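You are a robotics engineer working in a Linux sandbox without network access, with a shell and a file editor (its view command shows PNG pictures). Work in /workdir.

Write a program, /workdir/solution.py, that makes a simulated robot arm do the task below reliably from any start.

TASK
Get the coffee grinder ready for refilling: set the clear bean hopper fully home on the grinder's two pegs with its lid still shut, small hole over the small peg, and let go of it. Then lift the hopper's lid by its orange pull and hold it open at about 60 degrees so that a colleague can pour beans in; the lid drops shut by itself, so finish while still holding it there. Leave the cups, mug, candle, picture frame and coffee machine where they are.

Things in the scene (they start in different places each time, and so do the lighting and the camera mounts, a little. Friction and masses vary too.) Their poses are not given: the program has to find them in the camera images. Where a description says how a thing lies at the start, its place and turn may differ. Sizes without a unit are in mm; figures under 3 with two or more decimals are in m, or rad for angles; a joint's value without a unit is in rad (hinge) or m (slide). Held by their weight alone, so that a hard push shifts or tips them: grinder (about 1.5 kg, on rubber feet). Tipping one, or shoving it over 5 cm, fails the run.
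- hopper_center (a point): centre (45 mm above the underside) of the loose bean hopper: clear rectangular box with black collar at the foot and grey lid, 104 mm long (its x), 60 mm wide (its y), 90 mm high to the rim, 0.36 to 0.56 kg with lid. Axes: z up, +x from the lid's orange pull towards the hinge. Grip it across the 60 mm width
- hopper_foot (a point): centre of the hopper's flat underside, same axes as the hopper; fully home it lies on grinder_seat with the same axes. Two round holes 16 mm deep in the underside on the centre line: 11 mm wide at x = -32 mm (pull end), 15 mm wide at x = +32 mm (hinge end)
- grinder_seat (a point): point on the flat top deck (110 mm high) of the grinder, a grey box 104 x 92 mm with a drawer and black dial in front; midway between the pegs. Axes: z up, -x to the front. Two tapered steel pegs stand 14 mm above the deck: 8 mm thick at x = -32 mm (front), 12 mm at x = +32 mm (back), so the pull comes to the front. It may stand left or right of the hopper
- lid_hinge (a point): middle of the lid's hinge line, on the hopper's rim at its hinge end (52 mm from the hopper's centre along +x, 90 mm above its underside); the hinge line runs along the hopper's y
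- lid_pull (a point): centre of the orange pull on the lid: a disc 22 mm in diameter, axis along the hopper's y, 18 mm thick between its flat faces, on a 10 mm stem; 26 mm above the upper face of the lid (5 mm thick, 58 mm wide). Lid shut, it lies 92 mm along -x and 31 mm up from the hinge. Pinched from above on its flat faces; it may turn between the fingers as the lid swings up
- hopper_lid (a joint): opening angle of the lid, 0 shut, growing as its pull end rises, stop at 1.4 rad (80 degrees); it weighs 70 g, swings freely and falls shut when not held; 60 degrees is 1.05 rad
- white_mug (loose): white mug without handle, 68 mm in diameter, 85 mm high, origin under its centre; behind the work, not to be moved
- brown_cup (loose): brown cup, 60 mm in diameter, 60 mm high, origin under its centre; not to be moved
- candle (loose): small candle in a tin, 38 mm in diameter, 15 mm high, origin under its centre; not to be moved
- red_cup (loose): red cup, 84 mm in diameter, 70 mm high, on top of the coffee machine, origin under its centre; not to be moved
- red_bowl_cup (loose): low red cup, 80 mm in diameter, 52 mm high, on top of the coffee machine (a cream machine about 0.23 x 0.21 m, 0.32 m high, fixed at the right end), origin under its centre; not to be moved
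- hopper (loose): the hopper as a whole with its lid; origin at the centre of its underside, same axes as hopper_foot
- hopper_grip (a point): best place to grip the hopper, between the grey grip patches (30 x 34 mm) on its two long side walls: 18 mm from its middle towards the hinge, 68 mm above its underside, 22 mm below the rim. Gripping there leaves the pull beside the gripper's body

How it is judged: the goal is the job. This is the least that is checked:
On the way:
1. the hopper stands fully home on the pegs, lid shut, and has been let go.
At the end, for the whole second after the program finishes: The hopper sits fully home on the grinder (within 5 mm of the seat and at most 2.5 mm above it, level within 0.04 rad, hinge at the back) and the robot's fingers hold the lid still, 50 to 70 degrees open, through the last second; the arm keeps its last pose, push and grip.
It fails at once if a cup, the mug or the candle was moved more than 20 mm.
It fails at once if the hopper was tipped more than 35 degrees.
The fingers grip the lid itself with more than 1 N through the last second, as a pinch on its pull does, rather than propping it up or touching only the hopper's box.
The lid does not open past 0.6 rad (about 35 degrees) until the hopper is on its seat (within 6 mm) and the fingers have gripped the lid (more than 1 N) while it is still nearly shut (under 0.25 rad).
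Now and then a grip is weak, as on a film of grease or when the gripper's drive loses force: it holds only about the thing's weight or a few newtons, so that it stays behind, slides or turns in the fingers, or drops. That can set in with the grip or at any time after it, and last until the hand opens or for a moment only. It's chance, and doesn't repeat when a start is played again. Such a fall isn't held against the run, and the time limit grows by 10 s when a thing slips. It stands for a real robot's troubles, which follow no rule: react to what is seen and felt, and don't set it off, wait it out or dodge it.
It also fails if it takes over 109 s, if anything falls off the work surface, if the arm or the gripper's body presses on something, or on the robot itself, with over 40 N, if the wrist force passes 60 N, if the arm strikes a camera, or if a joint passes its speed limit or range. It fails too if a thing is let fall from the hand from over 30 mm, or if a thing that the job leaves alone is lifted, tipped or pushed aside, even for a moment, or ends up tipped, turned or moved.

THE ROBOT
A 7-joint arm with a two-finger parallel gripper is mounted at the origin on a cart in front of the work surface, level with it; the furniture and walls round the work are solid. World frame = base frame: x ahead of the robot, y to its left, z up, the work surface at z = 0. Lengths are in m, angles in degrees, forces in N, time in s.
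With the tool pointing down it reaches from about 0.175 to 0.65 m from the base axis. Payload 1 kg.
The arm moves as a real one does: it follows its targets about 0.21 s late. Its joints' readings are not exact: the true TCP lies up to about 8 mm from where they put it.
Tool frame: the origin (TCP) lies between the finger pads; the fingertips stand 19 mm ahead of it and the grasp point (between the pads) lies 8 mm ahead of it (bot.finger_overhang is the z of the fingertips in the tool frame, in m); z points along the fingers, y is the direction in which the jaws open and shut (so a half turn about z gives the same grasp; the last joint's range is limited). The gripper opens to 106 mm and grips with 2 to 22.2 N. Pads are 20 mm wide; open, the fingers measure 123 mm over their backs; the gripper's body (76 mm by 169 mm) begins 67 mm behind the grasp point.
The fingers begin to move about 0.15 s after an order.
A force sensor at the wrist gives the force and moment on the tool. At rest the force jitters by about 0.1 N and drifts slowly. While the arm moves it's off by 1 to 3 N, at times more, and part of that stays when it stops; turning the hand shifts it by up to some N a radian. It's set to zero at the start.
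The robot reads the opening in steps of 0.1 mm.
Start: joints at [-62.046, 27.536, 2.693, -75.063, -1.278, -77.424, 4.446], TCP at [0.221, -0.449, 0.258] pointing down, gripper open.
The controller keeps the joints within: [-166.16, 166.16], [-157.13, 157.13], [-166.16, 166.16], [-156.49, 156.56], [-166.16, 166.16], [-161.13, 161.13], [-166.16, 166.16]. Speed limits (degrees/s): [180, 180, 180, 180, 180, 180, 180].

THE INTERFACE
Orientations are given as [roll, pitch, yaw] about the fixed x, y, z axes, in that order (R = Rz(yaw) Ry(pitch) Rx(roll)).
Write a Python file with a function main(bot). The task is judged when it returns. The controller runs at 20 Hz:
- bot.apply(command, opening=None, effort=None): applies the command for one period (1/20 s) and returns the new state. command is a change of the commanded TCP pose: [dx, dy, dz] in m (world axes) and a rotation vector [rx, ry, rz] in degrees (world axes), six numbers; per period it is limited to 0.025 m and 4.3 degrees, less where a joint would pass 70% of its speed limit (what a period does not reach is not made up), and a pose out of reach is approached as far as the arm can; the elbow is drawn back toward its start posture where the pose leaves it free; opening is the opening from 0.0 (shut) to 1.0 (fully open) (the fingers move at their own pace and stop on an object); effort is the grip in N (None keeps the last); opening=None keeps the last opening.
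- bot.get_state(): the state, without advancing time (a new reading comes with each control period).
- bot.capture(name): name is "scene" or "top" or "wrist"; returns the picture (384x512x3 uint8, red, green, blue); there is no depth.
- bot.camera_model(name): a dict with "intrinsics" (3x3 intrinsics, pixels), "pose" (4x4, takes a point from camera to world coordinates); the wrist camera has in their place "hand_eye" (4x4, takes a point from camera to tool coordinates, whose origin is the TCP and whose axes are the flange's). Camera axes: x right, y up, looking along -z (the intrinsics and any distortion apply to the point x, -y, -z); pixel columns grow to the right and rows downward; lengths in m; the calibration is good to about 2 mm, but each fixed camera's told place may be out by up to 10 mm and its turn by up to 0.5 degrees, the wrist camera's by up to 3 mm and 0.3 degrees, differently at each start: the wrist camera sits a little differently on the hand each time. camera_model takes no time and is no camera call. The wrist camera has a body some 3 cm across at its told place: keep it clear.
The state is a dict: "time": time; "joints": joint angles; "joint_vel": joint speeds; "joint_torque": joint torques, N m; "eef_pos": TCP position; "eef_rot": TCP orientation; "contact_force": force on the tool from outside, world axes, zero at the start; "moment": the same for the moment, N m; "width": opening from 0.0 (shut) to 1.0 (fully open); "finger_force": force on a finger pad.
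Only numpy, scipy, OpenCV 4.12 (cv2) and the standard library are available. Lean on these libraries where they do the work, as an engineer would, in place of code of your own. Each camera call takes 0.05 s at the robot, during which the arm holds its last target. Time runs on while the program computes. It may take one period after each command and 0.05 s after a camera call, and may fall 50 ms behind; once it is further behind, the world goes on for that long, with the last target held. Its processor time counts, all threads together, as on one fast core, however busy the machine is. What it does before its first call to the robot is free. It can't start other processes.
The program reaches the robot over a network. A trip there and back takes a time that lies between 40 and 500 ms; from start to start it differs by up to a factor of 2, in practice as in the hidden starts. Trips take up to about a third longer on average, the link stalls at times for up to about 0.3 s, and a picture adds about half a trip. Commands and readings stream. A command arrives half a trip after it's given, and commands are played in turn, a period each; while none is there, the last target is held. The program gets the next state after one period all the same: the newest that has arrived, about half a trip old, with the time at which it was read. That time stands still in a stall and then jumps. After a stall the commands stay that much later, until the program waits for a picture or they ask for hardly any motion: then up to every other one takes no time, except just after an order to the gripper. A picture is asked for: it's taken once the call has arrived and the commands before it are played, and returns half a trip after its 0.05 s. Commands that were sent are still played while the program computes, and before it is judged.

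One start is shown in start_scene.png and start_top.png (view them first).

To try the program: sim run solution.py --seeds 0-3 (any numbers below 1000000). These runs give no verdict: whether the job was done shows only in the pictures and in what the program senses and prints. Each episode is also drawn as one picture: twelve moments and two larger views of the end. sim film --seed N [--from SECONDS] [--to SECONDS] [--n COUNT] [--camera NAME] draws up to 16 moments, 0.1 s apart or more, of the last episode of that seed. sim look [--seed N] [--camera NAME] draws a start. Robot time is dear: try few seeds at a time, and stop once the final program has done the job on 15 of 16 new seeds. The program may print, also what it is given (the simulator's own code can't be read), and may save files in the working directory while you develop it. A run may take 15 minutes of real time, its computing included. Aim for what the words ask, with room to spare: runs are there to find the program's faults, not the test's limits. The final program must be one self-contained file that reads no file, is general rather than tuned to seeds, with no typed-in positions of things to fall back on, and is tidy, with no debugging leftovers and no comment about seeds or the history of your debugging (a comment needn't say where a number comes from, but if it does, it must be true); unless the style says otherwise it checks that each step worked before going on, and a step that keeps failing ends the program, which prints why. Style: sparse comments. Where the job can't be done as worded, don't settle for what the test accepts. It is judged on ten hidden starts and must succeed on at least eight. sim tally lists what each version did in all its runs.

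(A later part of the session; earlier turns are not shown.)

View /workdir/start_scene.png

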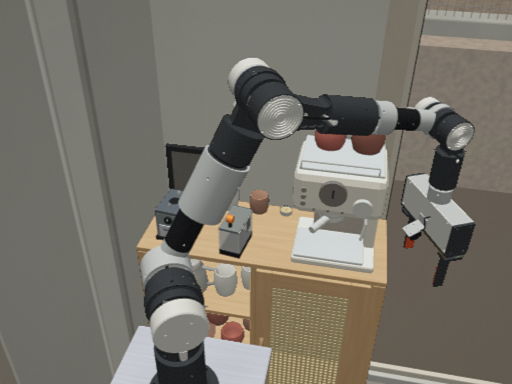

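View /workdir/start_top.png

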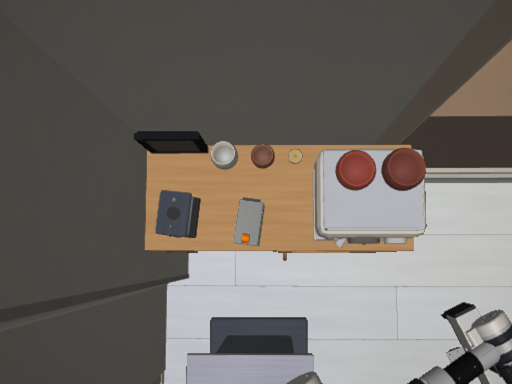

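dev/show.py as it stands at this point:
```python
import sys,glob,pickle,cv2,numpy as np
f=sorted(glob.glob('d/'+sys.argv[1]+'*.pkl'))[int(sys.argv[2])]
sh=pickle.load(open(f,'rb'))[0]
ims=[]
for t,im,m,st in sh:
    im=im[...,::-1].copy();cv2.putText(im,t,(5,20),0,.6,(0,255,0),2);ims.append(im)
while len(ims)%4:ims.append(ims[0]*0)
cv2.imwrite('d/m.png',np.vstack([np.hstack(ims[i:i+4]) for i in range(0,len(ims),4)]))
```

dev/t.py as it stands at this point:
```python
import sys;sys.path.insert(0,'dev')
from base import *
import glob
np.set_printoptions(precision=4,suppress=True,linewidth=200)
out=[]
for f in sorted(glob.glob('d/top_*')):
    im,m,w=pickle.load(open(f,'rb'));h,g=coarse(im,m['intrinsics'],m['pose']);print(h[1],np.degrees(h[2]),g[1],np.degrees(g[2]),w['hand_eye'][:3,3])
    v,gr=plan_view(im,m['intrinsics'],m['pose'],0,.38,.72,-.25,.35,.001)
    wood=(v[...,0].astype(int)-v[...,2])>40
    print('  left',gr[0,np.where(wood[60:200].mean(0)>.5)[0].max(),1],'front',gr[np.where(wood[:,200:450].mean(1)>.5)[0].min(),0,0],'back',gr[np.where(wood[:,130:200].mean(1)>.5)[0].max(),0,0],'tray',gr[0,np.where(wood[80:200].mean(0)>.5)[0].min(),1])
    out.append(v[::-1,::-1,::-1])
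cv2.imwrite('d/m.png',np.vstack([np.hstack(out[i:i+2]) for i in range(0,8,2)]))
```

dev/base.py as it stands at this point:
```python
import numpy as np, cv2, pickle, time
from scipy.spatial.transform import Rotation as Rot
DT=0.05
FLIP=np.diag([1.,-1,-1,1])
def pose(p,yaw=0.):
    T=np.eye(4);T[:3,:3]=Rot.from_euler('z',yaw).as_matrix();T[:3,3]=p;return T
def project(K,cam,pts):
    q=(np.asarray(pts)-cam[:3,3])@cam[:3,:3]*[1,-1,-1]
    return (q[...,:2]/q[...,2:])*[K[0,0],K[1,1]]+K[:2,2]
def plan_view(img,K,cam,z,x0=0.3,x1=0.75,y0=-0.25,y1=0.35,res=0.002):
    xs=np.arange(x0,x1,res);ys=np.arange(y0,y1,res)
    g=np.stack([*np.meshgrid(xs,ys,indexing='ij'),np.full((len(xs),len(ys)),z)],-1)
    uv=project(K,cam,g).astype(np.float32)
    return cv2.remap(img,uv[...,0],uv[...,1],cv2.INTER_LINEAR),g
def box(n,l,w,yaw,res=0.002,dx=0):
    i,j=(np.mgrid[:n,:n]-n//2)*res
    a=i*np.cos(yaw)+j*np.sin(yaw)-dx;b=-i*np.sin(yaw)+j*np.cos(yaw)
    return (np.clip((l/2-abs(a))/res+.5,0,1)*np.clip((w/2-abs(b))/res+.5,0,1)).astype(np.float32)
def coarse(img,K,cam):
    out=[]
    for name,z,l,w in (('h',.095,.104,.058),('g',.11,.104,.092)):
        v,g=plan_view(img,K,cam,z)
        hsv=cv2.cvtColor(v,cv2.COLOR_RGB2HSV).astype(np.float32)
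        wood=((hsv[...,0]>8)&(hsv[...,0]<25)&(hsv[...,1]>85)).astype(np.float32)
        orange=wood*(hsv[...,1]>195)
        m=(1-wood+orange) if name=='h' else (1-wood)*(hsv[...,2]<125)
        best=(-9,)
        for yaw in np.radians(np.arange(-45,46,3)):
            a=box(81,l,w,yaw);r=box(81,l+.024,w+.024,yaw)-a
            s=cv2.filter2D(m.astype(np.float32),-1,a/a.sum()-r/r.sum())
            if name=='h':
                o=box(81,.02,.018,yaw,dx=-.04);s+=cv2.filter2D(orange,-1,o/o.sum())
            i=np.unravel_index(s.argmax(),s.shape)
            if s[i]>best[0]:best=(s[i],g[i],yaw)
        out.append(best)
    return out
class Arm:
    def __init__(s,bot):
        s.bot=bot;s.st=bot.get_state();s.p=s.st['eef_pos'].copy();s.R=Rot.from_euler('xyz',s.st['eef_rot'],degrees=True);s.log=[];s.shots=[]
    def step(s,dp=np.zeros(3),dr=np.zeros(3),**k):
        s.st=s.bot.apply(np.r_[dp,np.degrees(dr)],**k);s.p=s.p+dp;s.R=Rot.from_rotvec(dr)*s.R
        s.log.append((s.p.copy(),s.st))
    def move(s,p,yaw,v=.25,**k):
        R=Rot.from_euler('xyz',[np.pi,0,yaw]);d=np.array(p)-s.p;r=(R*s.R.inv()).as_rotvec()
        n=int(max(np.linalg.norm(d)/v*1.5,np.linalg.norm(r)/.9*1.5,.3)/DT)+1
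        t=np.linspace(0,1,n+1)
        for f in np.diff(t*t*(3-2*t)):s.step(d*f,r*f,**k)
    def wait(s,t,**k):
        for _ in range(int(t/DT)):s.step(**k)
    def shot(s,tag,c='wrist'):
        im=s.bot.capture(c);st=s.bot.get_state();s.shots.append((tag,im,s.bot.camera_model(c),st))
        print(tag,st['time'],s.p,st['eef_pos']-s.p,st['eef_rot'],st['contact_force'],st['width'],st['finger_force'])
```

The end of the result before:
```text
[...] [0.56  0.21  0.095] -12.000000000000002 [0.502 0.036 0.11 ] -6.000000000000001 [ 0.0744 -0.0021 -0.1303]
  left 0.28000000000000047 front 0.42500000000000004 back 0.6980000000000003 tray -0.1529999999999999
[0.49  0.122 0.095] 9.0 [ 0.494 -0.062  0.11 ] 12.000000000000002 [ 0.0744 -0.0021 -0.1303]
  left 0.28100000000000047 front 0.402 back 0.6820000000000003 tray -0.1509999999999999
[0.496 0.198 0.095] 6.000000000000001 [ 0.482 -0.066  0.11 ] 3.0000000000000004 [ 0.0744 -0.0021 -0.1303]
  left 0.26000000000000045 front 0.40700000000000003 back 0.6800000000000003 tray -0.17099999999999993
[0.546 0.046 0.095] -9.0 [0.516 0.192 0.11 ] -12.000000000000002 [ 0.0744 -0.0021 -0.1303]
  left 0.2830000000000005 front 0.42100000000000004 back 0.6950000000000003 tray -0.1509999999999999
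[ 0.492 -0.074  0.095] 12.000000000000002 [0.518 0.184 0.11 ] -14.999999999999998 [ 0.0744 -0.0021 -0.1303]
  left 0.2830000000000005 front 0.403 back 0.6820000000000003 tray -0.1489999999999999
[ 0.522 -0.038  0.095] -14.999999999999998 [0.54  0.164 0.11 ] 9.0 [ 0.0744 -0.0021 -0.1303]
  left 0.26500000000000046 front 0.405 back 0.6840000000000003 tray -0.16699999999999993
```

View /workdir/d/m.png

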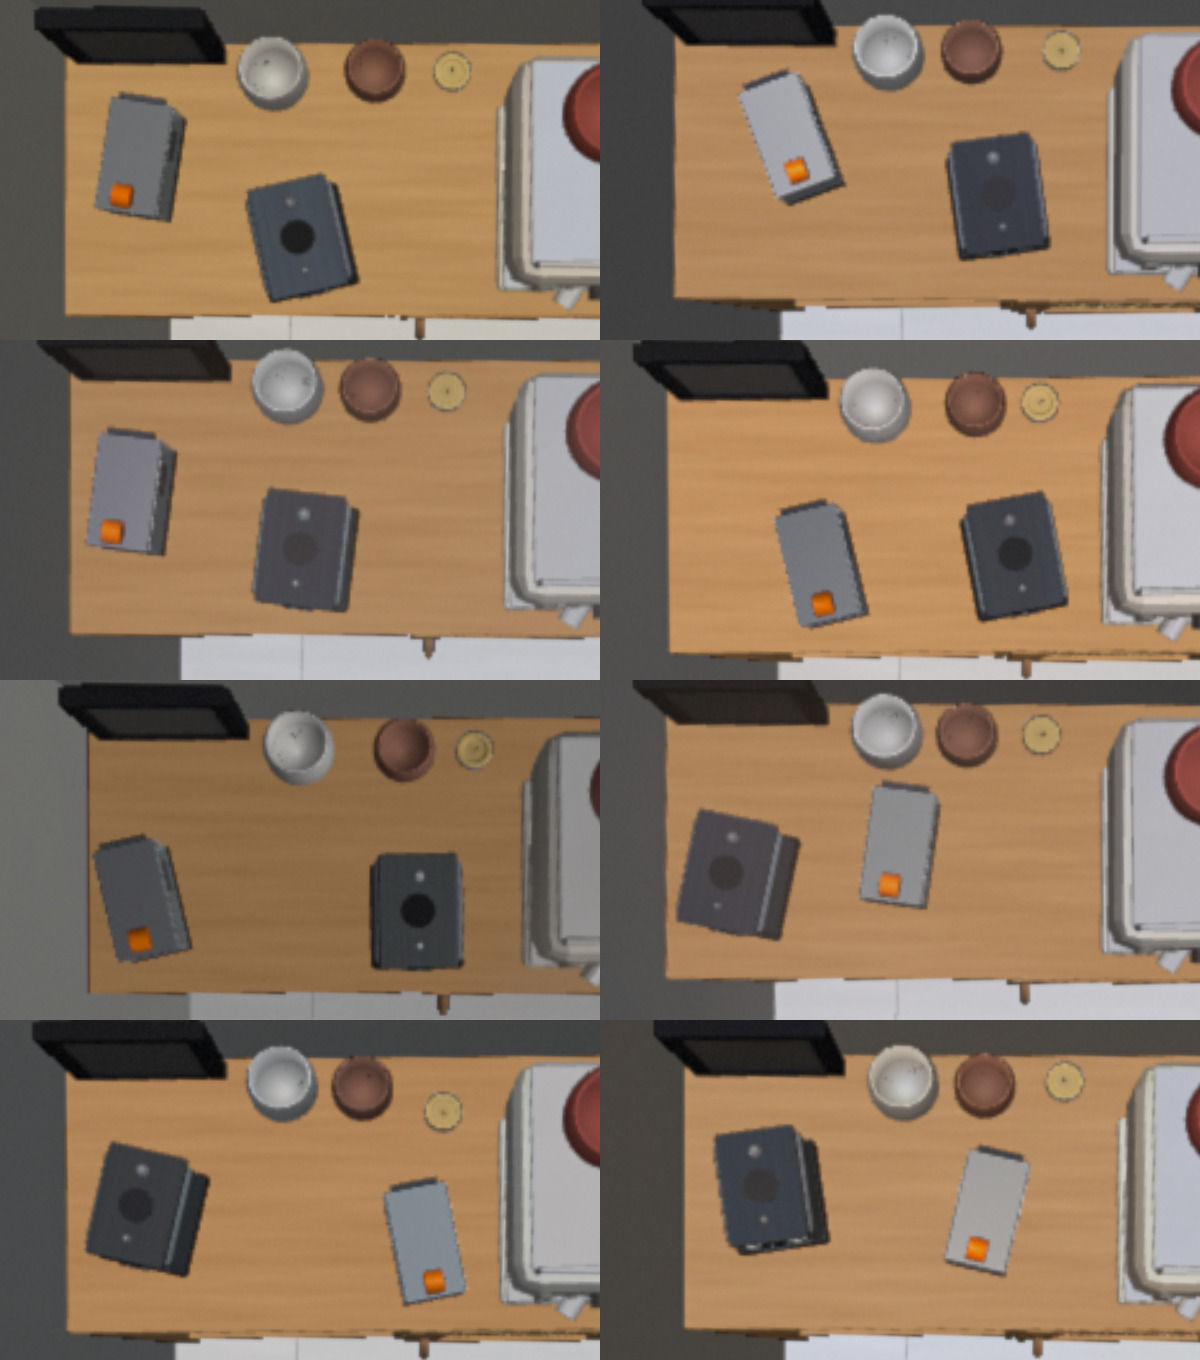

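```bash
cd /workdir; cat dev/base.py > dev/ex2.py; cat >> dev/ex2.py <<'E'
def probe(a,d,n,tag):
    a.wait(.6);f0=a.st['contact_force'].copy();p0=a.p-a.st['eef_pos'];rows=[]
    for i in range(n):
        a.step(np.array(d)*.0005)
        f=a.st['contact_force']-f0;rows.append((a.st['eef_pos'][1],f[1],a.st['joint_torque'][0]))
        if abs(f[1])>3.5 or abs(a.st['joint_torque'][0])>3.5:break
    a.wait(.6)
    print(tag,'stop',a.p-p0,a.st['eef_pos'],a.st['contact_force']-f0,a.st['joint_torque'][0],a.st['joints'])
    print(np.array(rows[-24::3]).T)
    a.move(a.p-np.array(d)*.03,0)
def main(bot):
    np.set_printoptions(precision=4,suppress=True,linewidth=200)
    a=Arm(bot);a.shot('top','top')
    a.move([.29,-.08,.33],-.2,opening=.5)
    a.move([.44,.06,.30],0);a.wait(.8);a.shot('over')
    a.move([.52,.155,.25],0);a.wait(.5);a.shot('left')
    probe(a,[0,1,0],120,'wrist')
    a.move([.56,.1,.25],0);a.wait(.6);a.shot('left2')
    a.move([.5,-.05,.27],0)
    for x,z in ((.5,.255),(.5,.24),(.5,.186),(.5,.076),(.455,.24)):
        a.move([x,-.055,z],0);a.wait(.3);a.shot('r%g'%z);probe(a,[0,-1,0],100,'machine %g %g'%(x,z))
    pickle.dump((a.shots,a.log),open('/workdir/d/ex2_%d.pkl'%(time.time()*1000),'wb'))
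E
sim run dev/ex2.py --seeds 7-7; python3 dev/show.py ex2 0
```

View /workdir/d/m.png

```text
seed 7: stopped at 13.12 s: the arm or the gripper's body pressed on something with over 40 N (arm wrist1 on wall_pillar_1_c0) (13.12 s)
  peaks (forces smoothed over 0.04 s; joint_speed as a share of its limit): {'wrist_N': 0.77, 'joint_speed': 0.15}
  printed:
    top 0.4333 [ 0.2202 -0.4456  0.2548] [ 0.0002  0.0001 -0.    ] [-179.8423    0.4816  -63.7722] [ 0.0986  0.0412 -0.1317] 1.0000849537474041 0.0
    over 5.425 [0.44 0.06 0.3 ] [ 0.0004 -0.0031  0.0027] [179.8544  -0.4875  -0.0282] [-0.8335  0.5188  0.1277] 0.4995657919577119 0.0
    left 7.3917 [0.52  0.155 0.25 ] [ 0.0004 -0.0032  0.0028] [179.8508  -0.4994  -0.0414] [-0.7047  0.4844  0.0177] 0.4995657919577119 0.0
seed 7 drawn, picture: /workdir/pics/film_12_7.png
1 run
Traceback (most recent call last):
  File "/workdir/dev/show.py", line 2, in <module>
    f=sorted(glob.glob('d/'+sys.argv[1]+'*.pkl'))[int(sys.argv[2])]
      ~~~~~~~~~~~~~~~~~~~~~~~~~~~~~~~~~~~~~~~~~~~^^^^^^^^^^^^^^^^^^
IndexError: list index out of range
```

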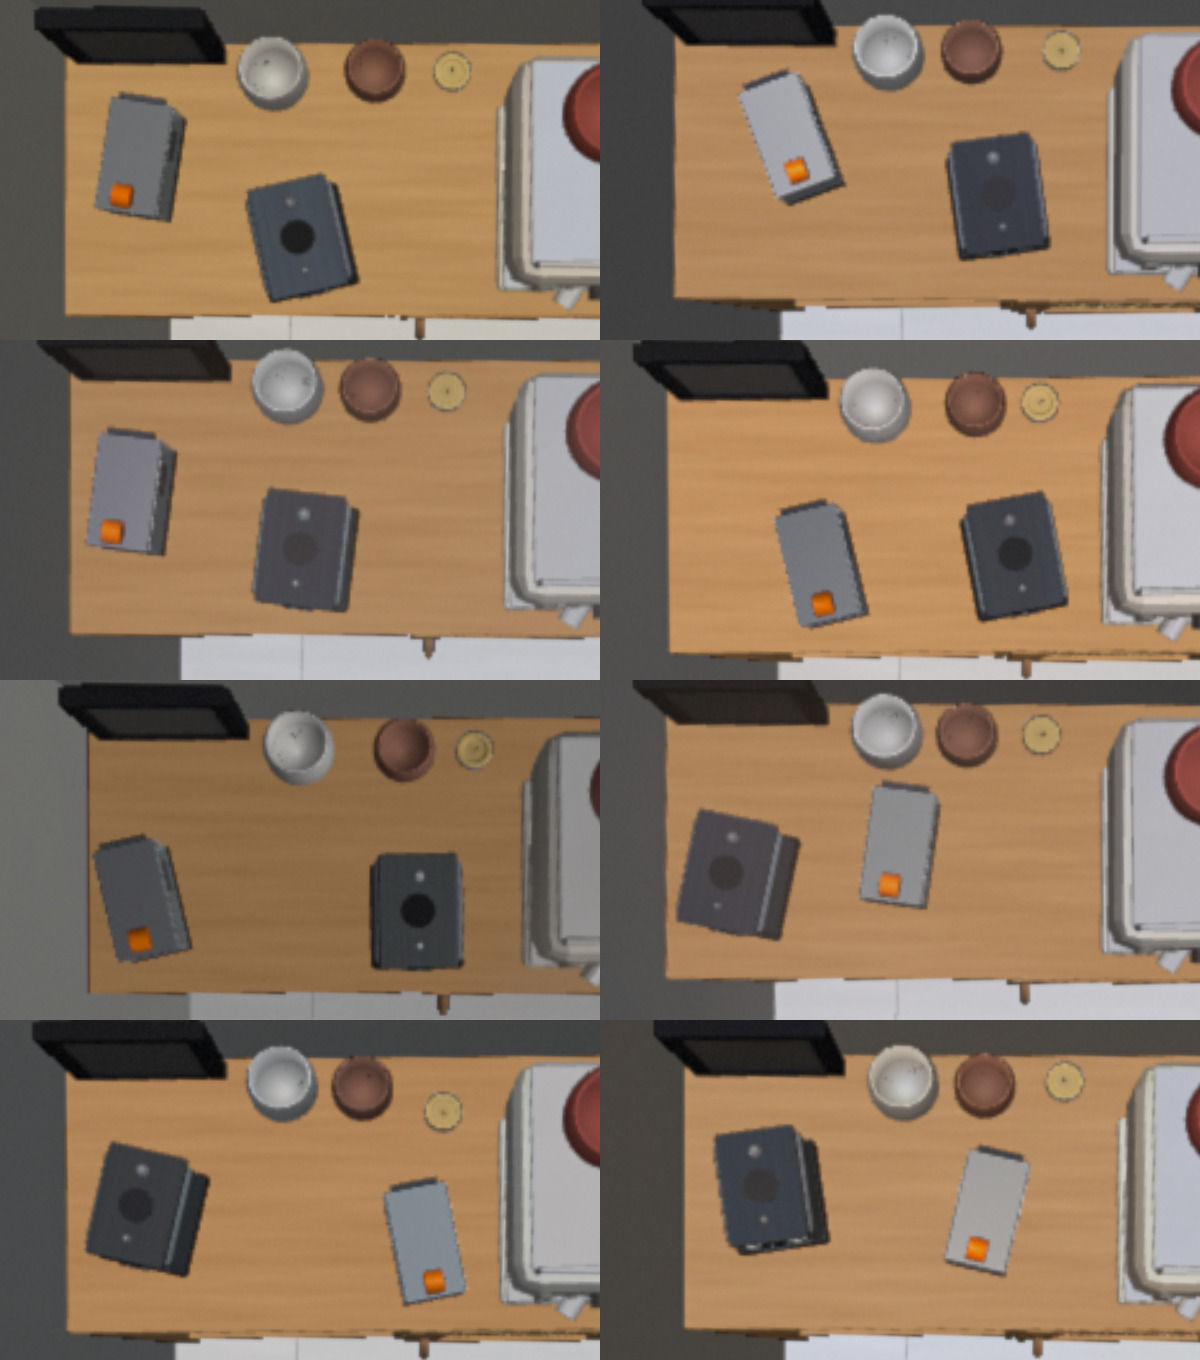

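```bash
cd /workdir; cat dev/base.py > dev/ex2.py; cat >> dev/ex2.py <<'E'
def probe(a,d,n,tag,v=.0003,tq=9):
    a.wait(.5);f0=a.st['contact_force'].copy();p0=a.p-a.st['eef_pos'];rows=[]
    for i in range(n):
        a.step(np.array(d)*v)
        f=a.st['contact_force']-f0;rows.append((a.st['eef_pos'][1],f[1],a.st['joint_torque'][0]))
        if abs(f[1])>2.5 or abs(a.st['joint_torque'][0])>tq:break
    print(tag,'stop',a.p-p0,a.st['eef_pos'],a.st['contact_force']-f0,a.st['joint_torque'][0],a.st['joints'])
    print(np.array(rows[-16::2]).T)
    a.move(a.p-np.array(d)*.02,0)
    pickle.dump((a.shots,a.log),open('/workdir/d/ex2_0.pkl','wb'))
def main(bot):
    np.set_printoptions(precision=4,suppress=True,linewidth=200)
    a=Arm(bot);a.shot('top','top')
    a.move([.29,-.08,.33],-.2,opening=.5)
    a.move([.44,.06,.30],0);a.wait(.8);a.shot('over')
    a.move([.5,-.05,.27],0)
    for x,z in ((.5,.255),(.5,.235),(.455,.235),(.5,.186),(.5,.076)):
        a.move([x,-.06,z],0);a.wait(.3);a.shot('r%g'%z);probe(a,[0,-1,0],110,'machine %g %g'%(x,z))
    a.move([.5,-.05,.25],0)
    a.move([.56,.1,.25],0);a.wait(.6);a.shot('left2')
    a.move([.52,.175,.25],0);a.wait(.5);a.shot('left')
    pickle.dump((a.shots,a.log),open('/workdir/d/ex2_0.pkl','wb'))
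    probe(a,[0,1,0],200,'wrist',.00012,2.2)
E
sim run dev/ex2.py --seeds 7-7; python3 dev/show.py ex2 0
```

View /workdir/d/m.png

```text
seed 7: ran (50.64 s)
  peaks (forces smoothed over 0.04 s; joint_speed as a share of its limit): {'wrist_N': 9.28, 'joint_speed': 0.2}
  printed:
    top 0.4333 [ 0.2202 -0.4456  0.2548] [ 0.0002  0.0001 -0.    ] [-179.8423    0.4816  -63.7722] [ 0.0986  0.0412 -0.1317] 1.0000849537474041 0.0
    over 5.425 [0.44 0.06 0.3 ] [ 0.0004 -0.0031  0.0027] [179.8544  -0.4875  -0.0282] [-0.8335  0.5188  0.1277] 0.4995657919577119 0.0
    r0.255 7.3917 [ 0.5   -0.06   0.255] [ 0.0005 -0.0033  0.0031] [179.8653  -0.5255  -0.0655] [-0.629   0.684   0.0394] 0.4995657919577119 0.0
    machine 0.5 0.255 stop [ 0.5004 -0.0961  0.2578] [ 0.5004 -0.0911  0.2577] [-0.1276 -0.2599 -0.1938] -1.0046479151585694 [ -9.0387  28.25     3.5317 -73.8431  -1.8053 -77.4573  -5.5185]
    [[-0.0867 -0.0872 -0.0878 -0.0884 -0.089  -0.0896 -0.0902 -0.0908]
     [ 0.2143  0.0871  0.1539  0.0521 -0.0374 -0.0198 -0.0496 -0.3373]
     [-1.0108 -1.0072 -1.0101 -1.0043 -1.0042 -1.0067 -1.0066 -1.0067]]
    r0.235 15.0167 [ 0.5   -0.06   0.235] [ 0.0004 -0.0035  0.0034] [179.8469  -0.5265  -0.037 ] [-0.5962  0.259  -0.0452] 0.4995657919577119 0.0
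    machine 0.5 0.235 stop [ 0.5004 -0.0962  0.2378] [ 0.5003 -0.0925  0.2377] [-0.0066  0.3614 -0.0402] -1.0054611204489026 [ -8.542   29.2128   2.4597 -76.0434  -1.3382 -74.2687  -6.0037]
    [[-0.0879 -0.0886 -0.0891 -0.0897 -0.0903 -0.0909 -0.0915 -0.0922]
     [ 0.3701  0.1968  0.2337  0.0137  0.117   0.0489  0.1862  0.158 ]
     [-1.0067 -1.0044 -1.0079 -1.0027 -1.0084 -1.0091 -1.0026 -1.0043]]
    r0.235 22.525 [ 0.455 -0.06   0.235] [ 0.0009 -0.0033  0.0027] [179.8491  -0.4979  -0.0193] [-0.5898  0.3113  0.0861] 0.4995657919577119 0.0
    machine 0.455 0.235 stop [ 0.4554 -0.0913  0.2377] [ 0.4554 -0.0861  0.2378] [-0.9964  2.7872  1.0124] -2.191154030871592 [ -6.6369  23.4956  -0.5273 -85.2531   0.2882 -70.7768  -7.1566]
    [[-0.0833 -0.0839 -0.0844 -0.0851 -0.0857 -0.0861 -0.0861 -0.0861]
     [-0.141  -0.1108  0.0038 -0.1197 -0.0375  0.2996  1.2215  2.2274]
     [-1.0122 -1.008  -1.0091 -1.0034 -1.0048 -0.9989 -1.5184 -1.9386]]
    r0.186 29.3583 [ 0.5   -0.06   0.186] [ 0.0001 -0.0034  0.0032] [179.84    -0.5153  -0.0398] [-0.7893  0.3799  0.1601] 0.4995657919577119 0.0
    machine 0.5 0.186 stop [ 0.5003 -0.0745  0.1888] [ 0.5005 -0.069   0.1887] [-0.4369  2.9078  0.8394] -2.369063563074623 [ -5.3163  31.3458   1.3709 -81.8551  -0.7233 -66.3278  -3.8147]
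    [[-0.0664 -0.067  -0.0677 -0.0683 -0.0688 -0.0691 -0.0691 -0.069 ]
     [-0.0198 -0.1529 -0.0876  0.0448  0.0571  0.508   1.3686  2.3   ]
     [-1.0089 -0.9929 -1.0104 -1.0078 -1.0065 -1.3288 -1.7033 -2.1069]]
    r0.076 33.6333 [ 0.5   -0.06   0.076] [ 0.0008 -0.003   0.0035] [179.8414  -0.5615  -0.0004] [-0.7964  0.3959 -0.0684] 0.4995657919577119 0.0
    machine 0.5 0.076 stop [ 0.5004 -0.0745  0.0788] [ 0.5004 -0.069   0.0787] [-0.5409  3.0374  0.4974] -2.3516914109363842 [ -4.7218  39.8552   0.433  -89.3673  -0.3143 -50.3035  -4.1289]
    [[-0.0664 -0.0671 -0.0677 -0.0683 -0.0689 -0.0692 -0.0691 -0.0691]
     [-0.0608  0.0296  0.0174  0.1936  0.2547  0.6584  1.4649  2.3928]
     [-0.9992 -0.9997 -1.0101 -1.0018 -1.0025 -1.2028 -1.6054 -2.0827]]
    left2 39.5583 [0.56 0.1  0.25] [ 0.0003 -0.0033  0.0028] [179.8488  -0.4903  -0.0444] [-0.6556  0.3516 -0.0986] 0.4995657919577119 0.0
    left 41.2417 [0.52  0.175 0.25 ] [ 0.0004 -0.0034  0.0027] [179.8515  -0.4898  -0.0607] [-0.5335  0.1152  0.0851] 0.4995657919577119 0.0
    wrist stop [0.5203 0.1884 0.2527] [0.5206 0.1859 0.2528] [ 0.1146  0.1279 -0.2522] 2.2172208591255496 [ 19.7385  34.7751   6.0909 -63.7372  -3.8925 -81.2834  25.4586]
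    [[0.185  0.1852 0.1855 0.1857 0.1858 0.1858 0.1858 0.1859]
     [0.1064 0.0671 0.2042 0.2621 0.1622 0.1567 0.1889 0.045 ]
     [1.0007 1.0016 0.9913 1.0005 1.2094 1.4301 1.6958 2.031 ]]
seed 7 drawn, picture: /workdir/pics/film_13_7.png
1 run
```

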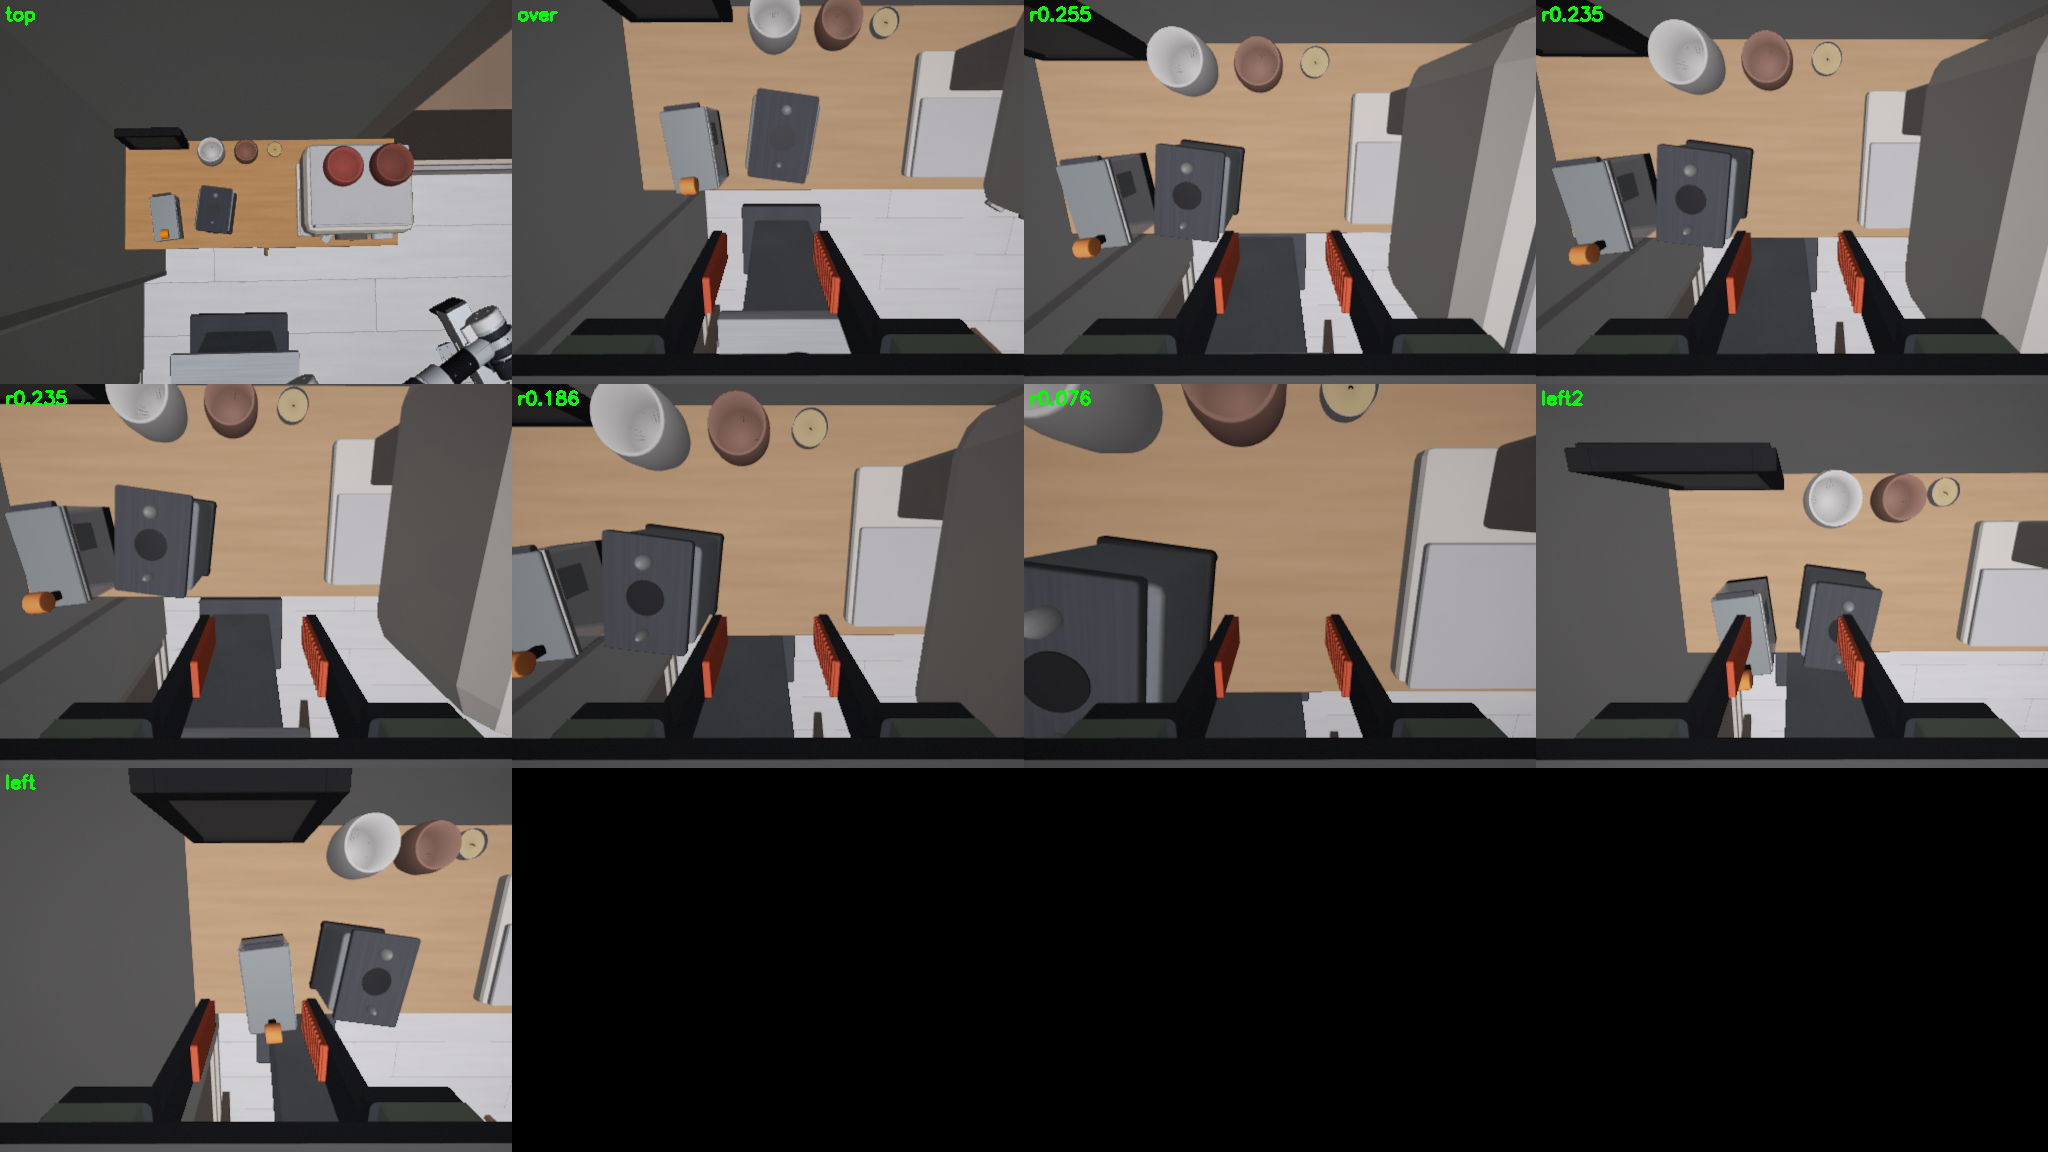

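```bash
cd /workdir; cat > dev/t.py <<'E'
import sys;sys.path.insert(0,'dev')
from base import *
import glob
np.set_printoptions(precision=4,suppress=True,linewidth=200)
def cam(m,st):
    T=np.eye(4);T[:3,:3]=Rot.from_euler('xyz',st['eef_rot'],degrees=True).as_matrix();T[:3,3]=st['eef_pos'];return T@m['hand_eye']
sh7=pickle.load(open('d/ex2_0.pkl','rb'))[0];sh2=pickle.load(open(sorted(glob.glob('d/ex1*'))[0],'rb'))[0]
for sh in (sh7,sh2):
  for t,im,m,st in sh[:2]+sh[-3:-1]:
    v,gr=plan_view(im,m['intrinsics'],m['pose'] if 'pose' in m else cam(m,st),0,.38,.72,-.25,.35,.001)
    wood=(v[...,0].astype(int)-v[...,2])>40
    try:print(t,'  left',gr[0,np.where(wood[200:260].mean(0)>.5)[0].max(),1],'front',gr[np.where(wood[:,200:450].mean(1)>.5)[0].min(),0,0],'back',gr[np.where(wood[:,130:200].mean(1)>.5)[0].max(),0,0],'tray',gr[0,np.where(wood[80:200].mean(0)>.5)[0].min(),1])
    except Exception as e:print(t,e)
def ray(s,uv):
    t,im,m,st=s;C=cam(m,st);K=m['intrinsics'];d=np.array([(uv[0]-K[0,2])/K[0,0],-(uv[1]-K[1,2])/K[1,1],-1]);d=C[:3,:3]@d;return C[:3,3],d/np.linalg.norm(d)
def tri(*rs):
    A=sum(np.eye(3)-np.outer(d,d) for o,d in rs);return np.linalg.solve(A,sum((np.eye(3)-np.outer(d,d))@o for o,d in rs))
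print('frame top front right',tri(ray(sh7[7],(1777-1536,472-384)),ray(sh7[8],(350,792-768))),'bottom',tri(ray(sh7[7],(1783-1536,489-384)),ray(sh7[8],(305,842-768))))
cr=lambda s,x,y:cv2.resize(s[1][y:y+170,x:x+140,::-1],None,fx=5,fy=5,interpolation=cv2.INTER_CUBIC)
cv2.imwrite('d/m.png',np.vstack([np.hstack([cr(sh2[4],186,100),cr(sh2[6],186,160),cr(sh7[5],80,120)]),np.hstack([cr(sh2[9],190,110),cr(sh2[10],200,155),cr(sh7[4],0,90)])]))
E
python3 dev/t.py
```

View /workdir/d/m.png

```text
top   left 0.27000000000000046 front 0.41100000000000003 back 0.6840000000000003 tray -0.16199999999999992
over   left 0.26600000000000046 front 0.404 back 0.6720000000000003 tray -0.16099999999999992
r0.076   left 0.12400000000000033 front 0.5440000000000002 back 0.6540000000000002 tray -0.15999999999999992
left2   left 0.26700000000000046 front 0.5290000000000001 back 0.6760000000000003 tray -0.16299999999999992
top   left 0.27600000000000047 front 0.41600000000000004 back 0.6930000000000003 tray -0.15799999999999992
over   left 0.26300000000000046 front 0.402 back 0.6580000000000003 tray -0.16299999999999992
h0.17_-0.03   left 0.2080000000000004 front 0.404 back 0.6700000000000003 tray -0.16099999999999992
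h0.17_0.018   left 0.23100000000000043 front 0.405 back 0.6730000000000003 tray -0.16099999999999992
frame top front right [0.657  0.1091 0.1796] bottom [0.6538 0.1089 0.0101]
```

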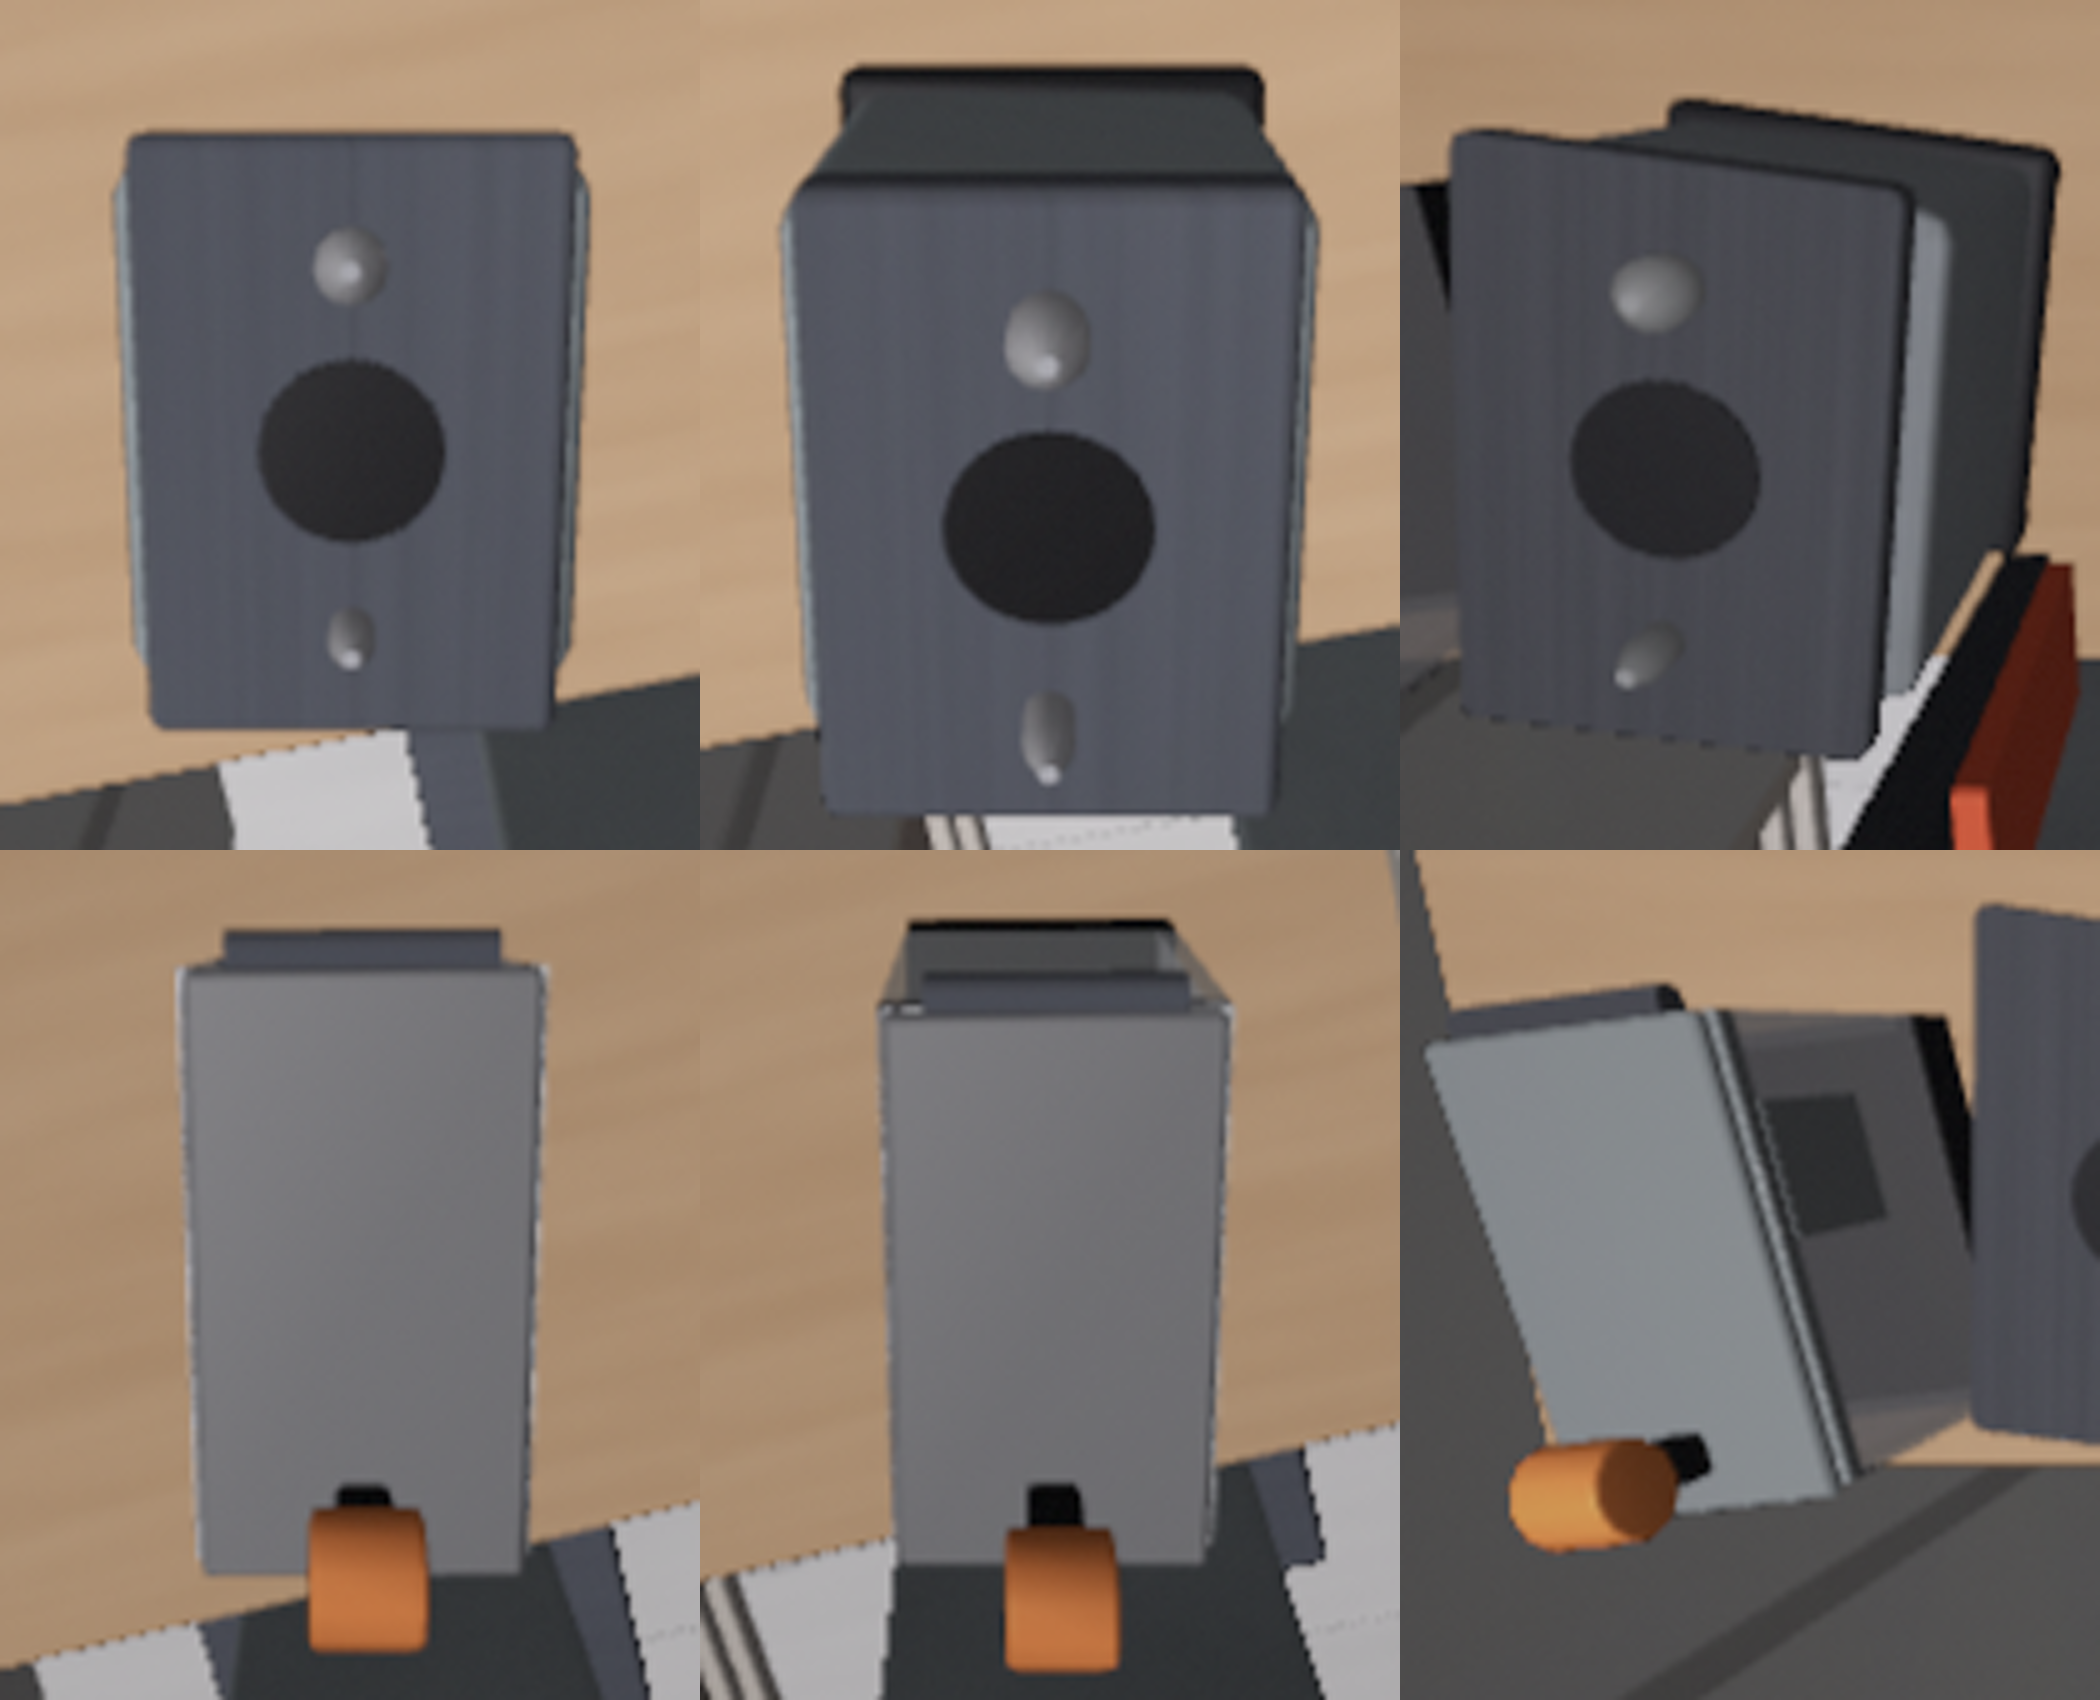

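```bash
cd /workdir; sed -e 's/def move(s,p,yaw,v=.25,\*\*k)/def move(s,p,yaw,v=.25,roll=0,**k)/' -e 's/\[np.pi,0,yaw\]/[np.pi+roll,0,yaw]/' dev/base.py > dev/ex3.py; cat >> dev/ex3.py <<'E'
def main(bot):
    np.set_printoptions(precision=4,suppress=True,linewidth=200)
    a=Arm(bot);r=np.radians(8)
    a.move([.29,-.08,.33],-.2,opening=.5)
    a.move([.44,.06,.30],0);a.wait(.6);a.shot('over')
    for yaw in (0,-.26,.26):
        a.move([.52,.182,.24],yaw,roll=r);a.wait(.5);f0=a.st['contact_force'].copy()
        for i in range(110):
            a.step(np.array([0,.0003,0]))
            if abs(a.st['contact_force'][1]-f0[1])>2 or a.st['joint_torque'][0]>2.2:break
        print(yaw,i,a.st['eef_pos'],a.st['eef_rot'],a.st['contact_force']-f0,a.st['joint_torque'][0])
        a.move([.52,.175,.24],yaw,roll=r)
    pickle.dump((a.shots,a.log),open('/workdir/d/ex3_0.pkl','wb'))
E
sim run dev/ex3.py --seeds 5-5
```

```bash
cd /workdir; cat > dev/t2.py <<'E'
exec(open('dev/t.py').read().split('for sh in')[0])
out=[]
def rect(s,c,yaw,z):
    t,im,m,st=s;a=np.arange(.07,-.07,-.0002);A,B=np.meshgrid(a,a,indexing='ij')
    P=np.stack([c[0]+A*np.cos(yaw)-B*np.sin(yaw),c[1]+A*np.sin(yaw)+B*np.cos(yaw),A*0+z],-1)
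    uv=project(m['intrinsics'],cam(m,st),P).astype(np.float32);v=cv2.remap(im[...,::-1].copy(),uv[...,0],uv[...,1],cv2.INTER_CUBIC)
    v=(255*(v/255.)**.7).astype(np.uint8)
    for k in range(0,700,50):
        for j in range(0,700,50):cv2.circle(v,(k,j),1,(0,255,0),-1)
    return v
cv2.imwrite('d/m.png',np.vstack([np.hstack([rect(sh2[i],(.512,.124),-.205,.11) for i in (2,4,6)]),np.hstack([rect(sh2[i],(.512,-.067),-.24,.095) for i in (7,9,10)])]))
E
python3 dev/t2.py
```

View /workdir/d/m.png

```text
seed 5: ran (25.29 s)
  peaks (forces smoothed over 0.04 s; joint_speed as a share of its limit): {'wrist_N': 7.93, 'joint_speed': 0.23}
  printed:
    over 4.675 [0.44 0.06 0.3 ] [ 0.0004 -0.0031  0.0027] [179.8502  -0.49    -0.0315] [-0.4192 -0.9016  0.0766] 0.4995657919577119 0.0
    0 98 [0.5204 0.2034 0.2428] [-172.2483   -0.4733   -0.0751] [-0.6775 -2.3503  1.0505] 1.6457489777848249
    -0.26 90 [0.5204 0.2008 0.2428] [-172.2629   -0.5003  -14.9967] [-0.1338 -2.2224  0.2772] 1.7785706583801515
    0.26 92 [0.5204 0.2013 0.2428] [-172.2636   -0.4401   14.815 ] [-1.0916 -2.0809  0.5981] 1.8205992391369814
seed 5 drawn, picture: /workdir/pics/film_14_5.png
1 run
```

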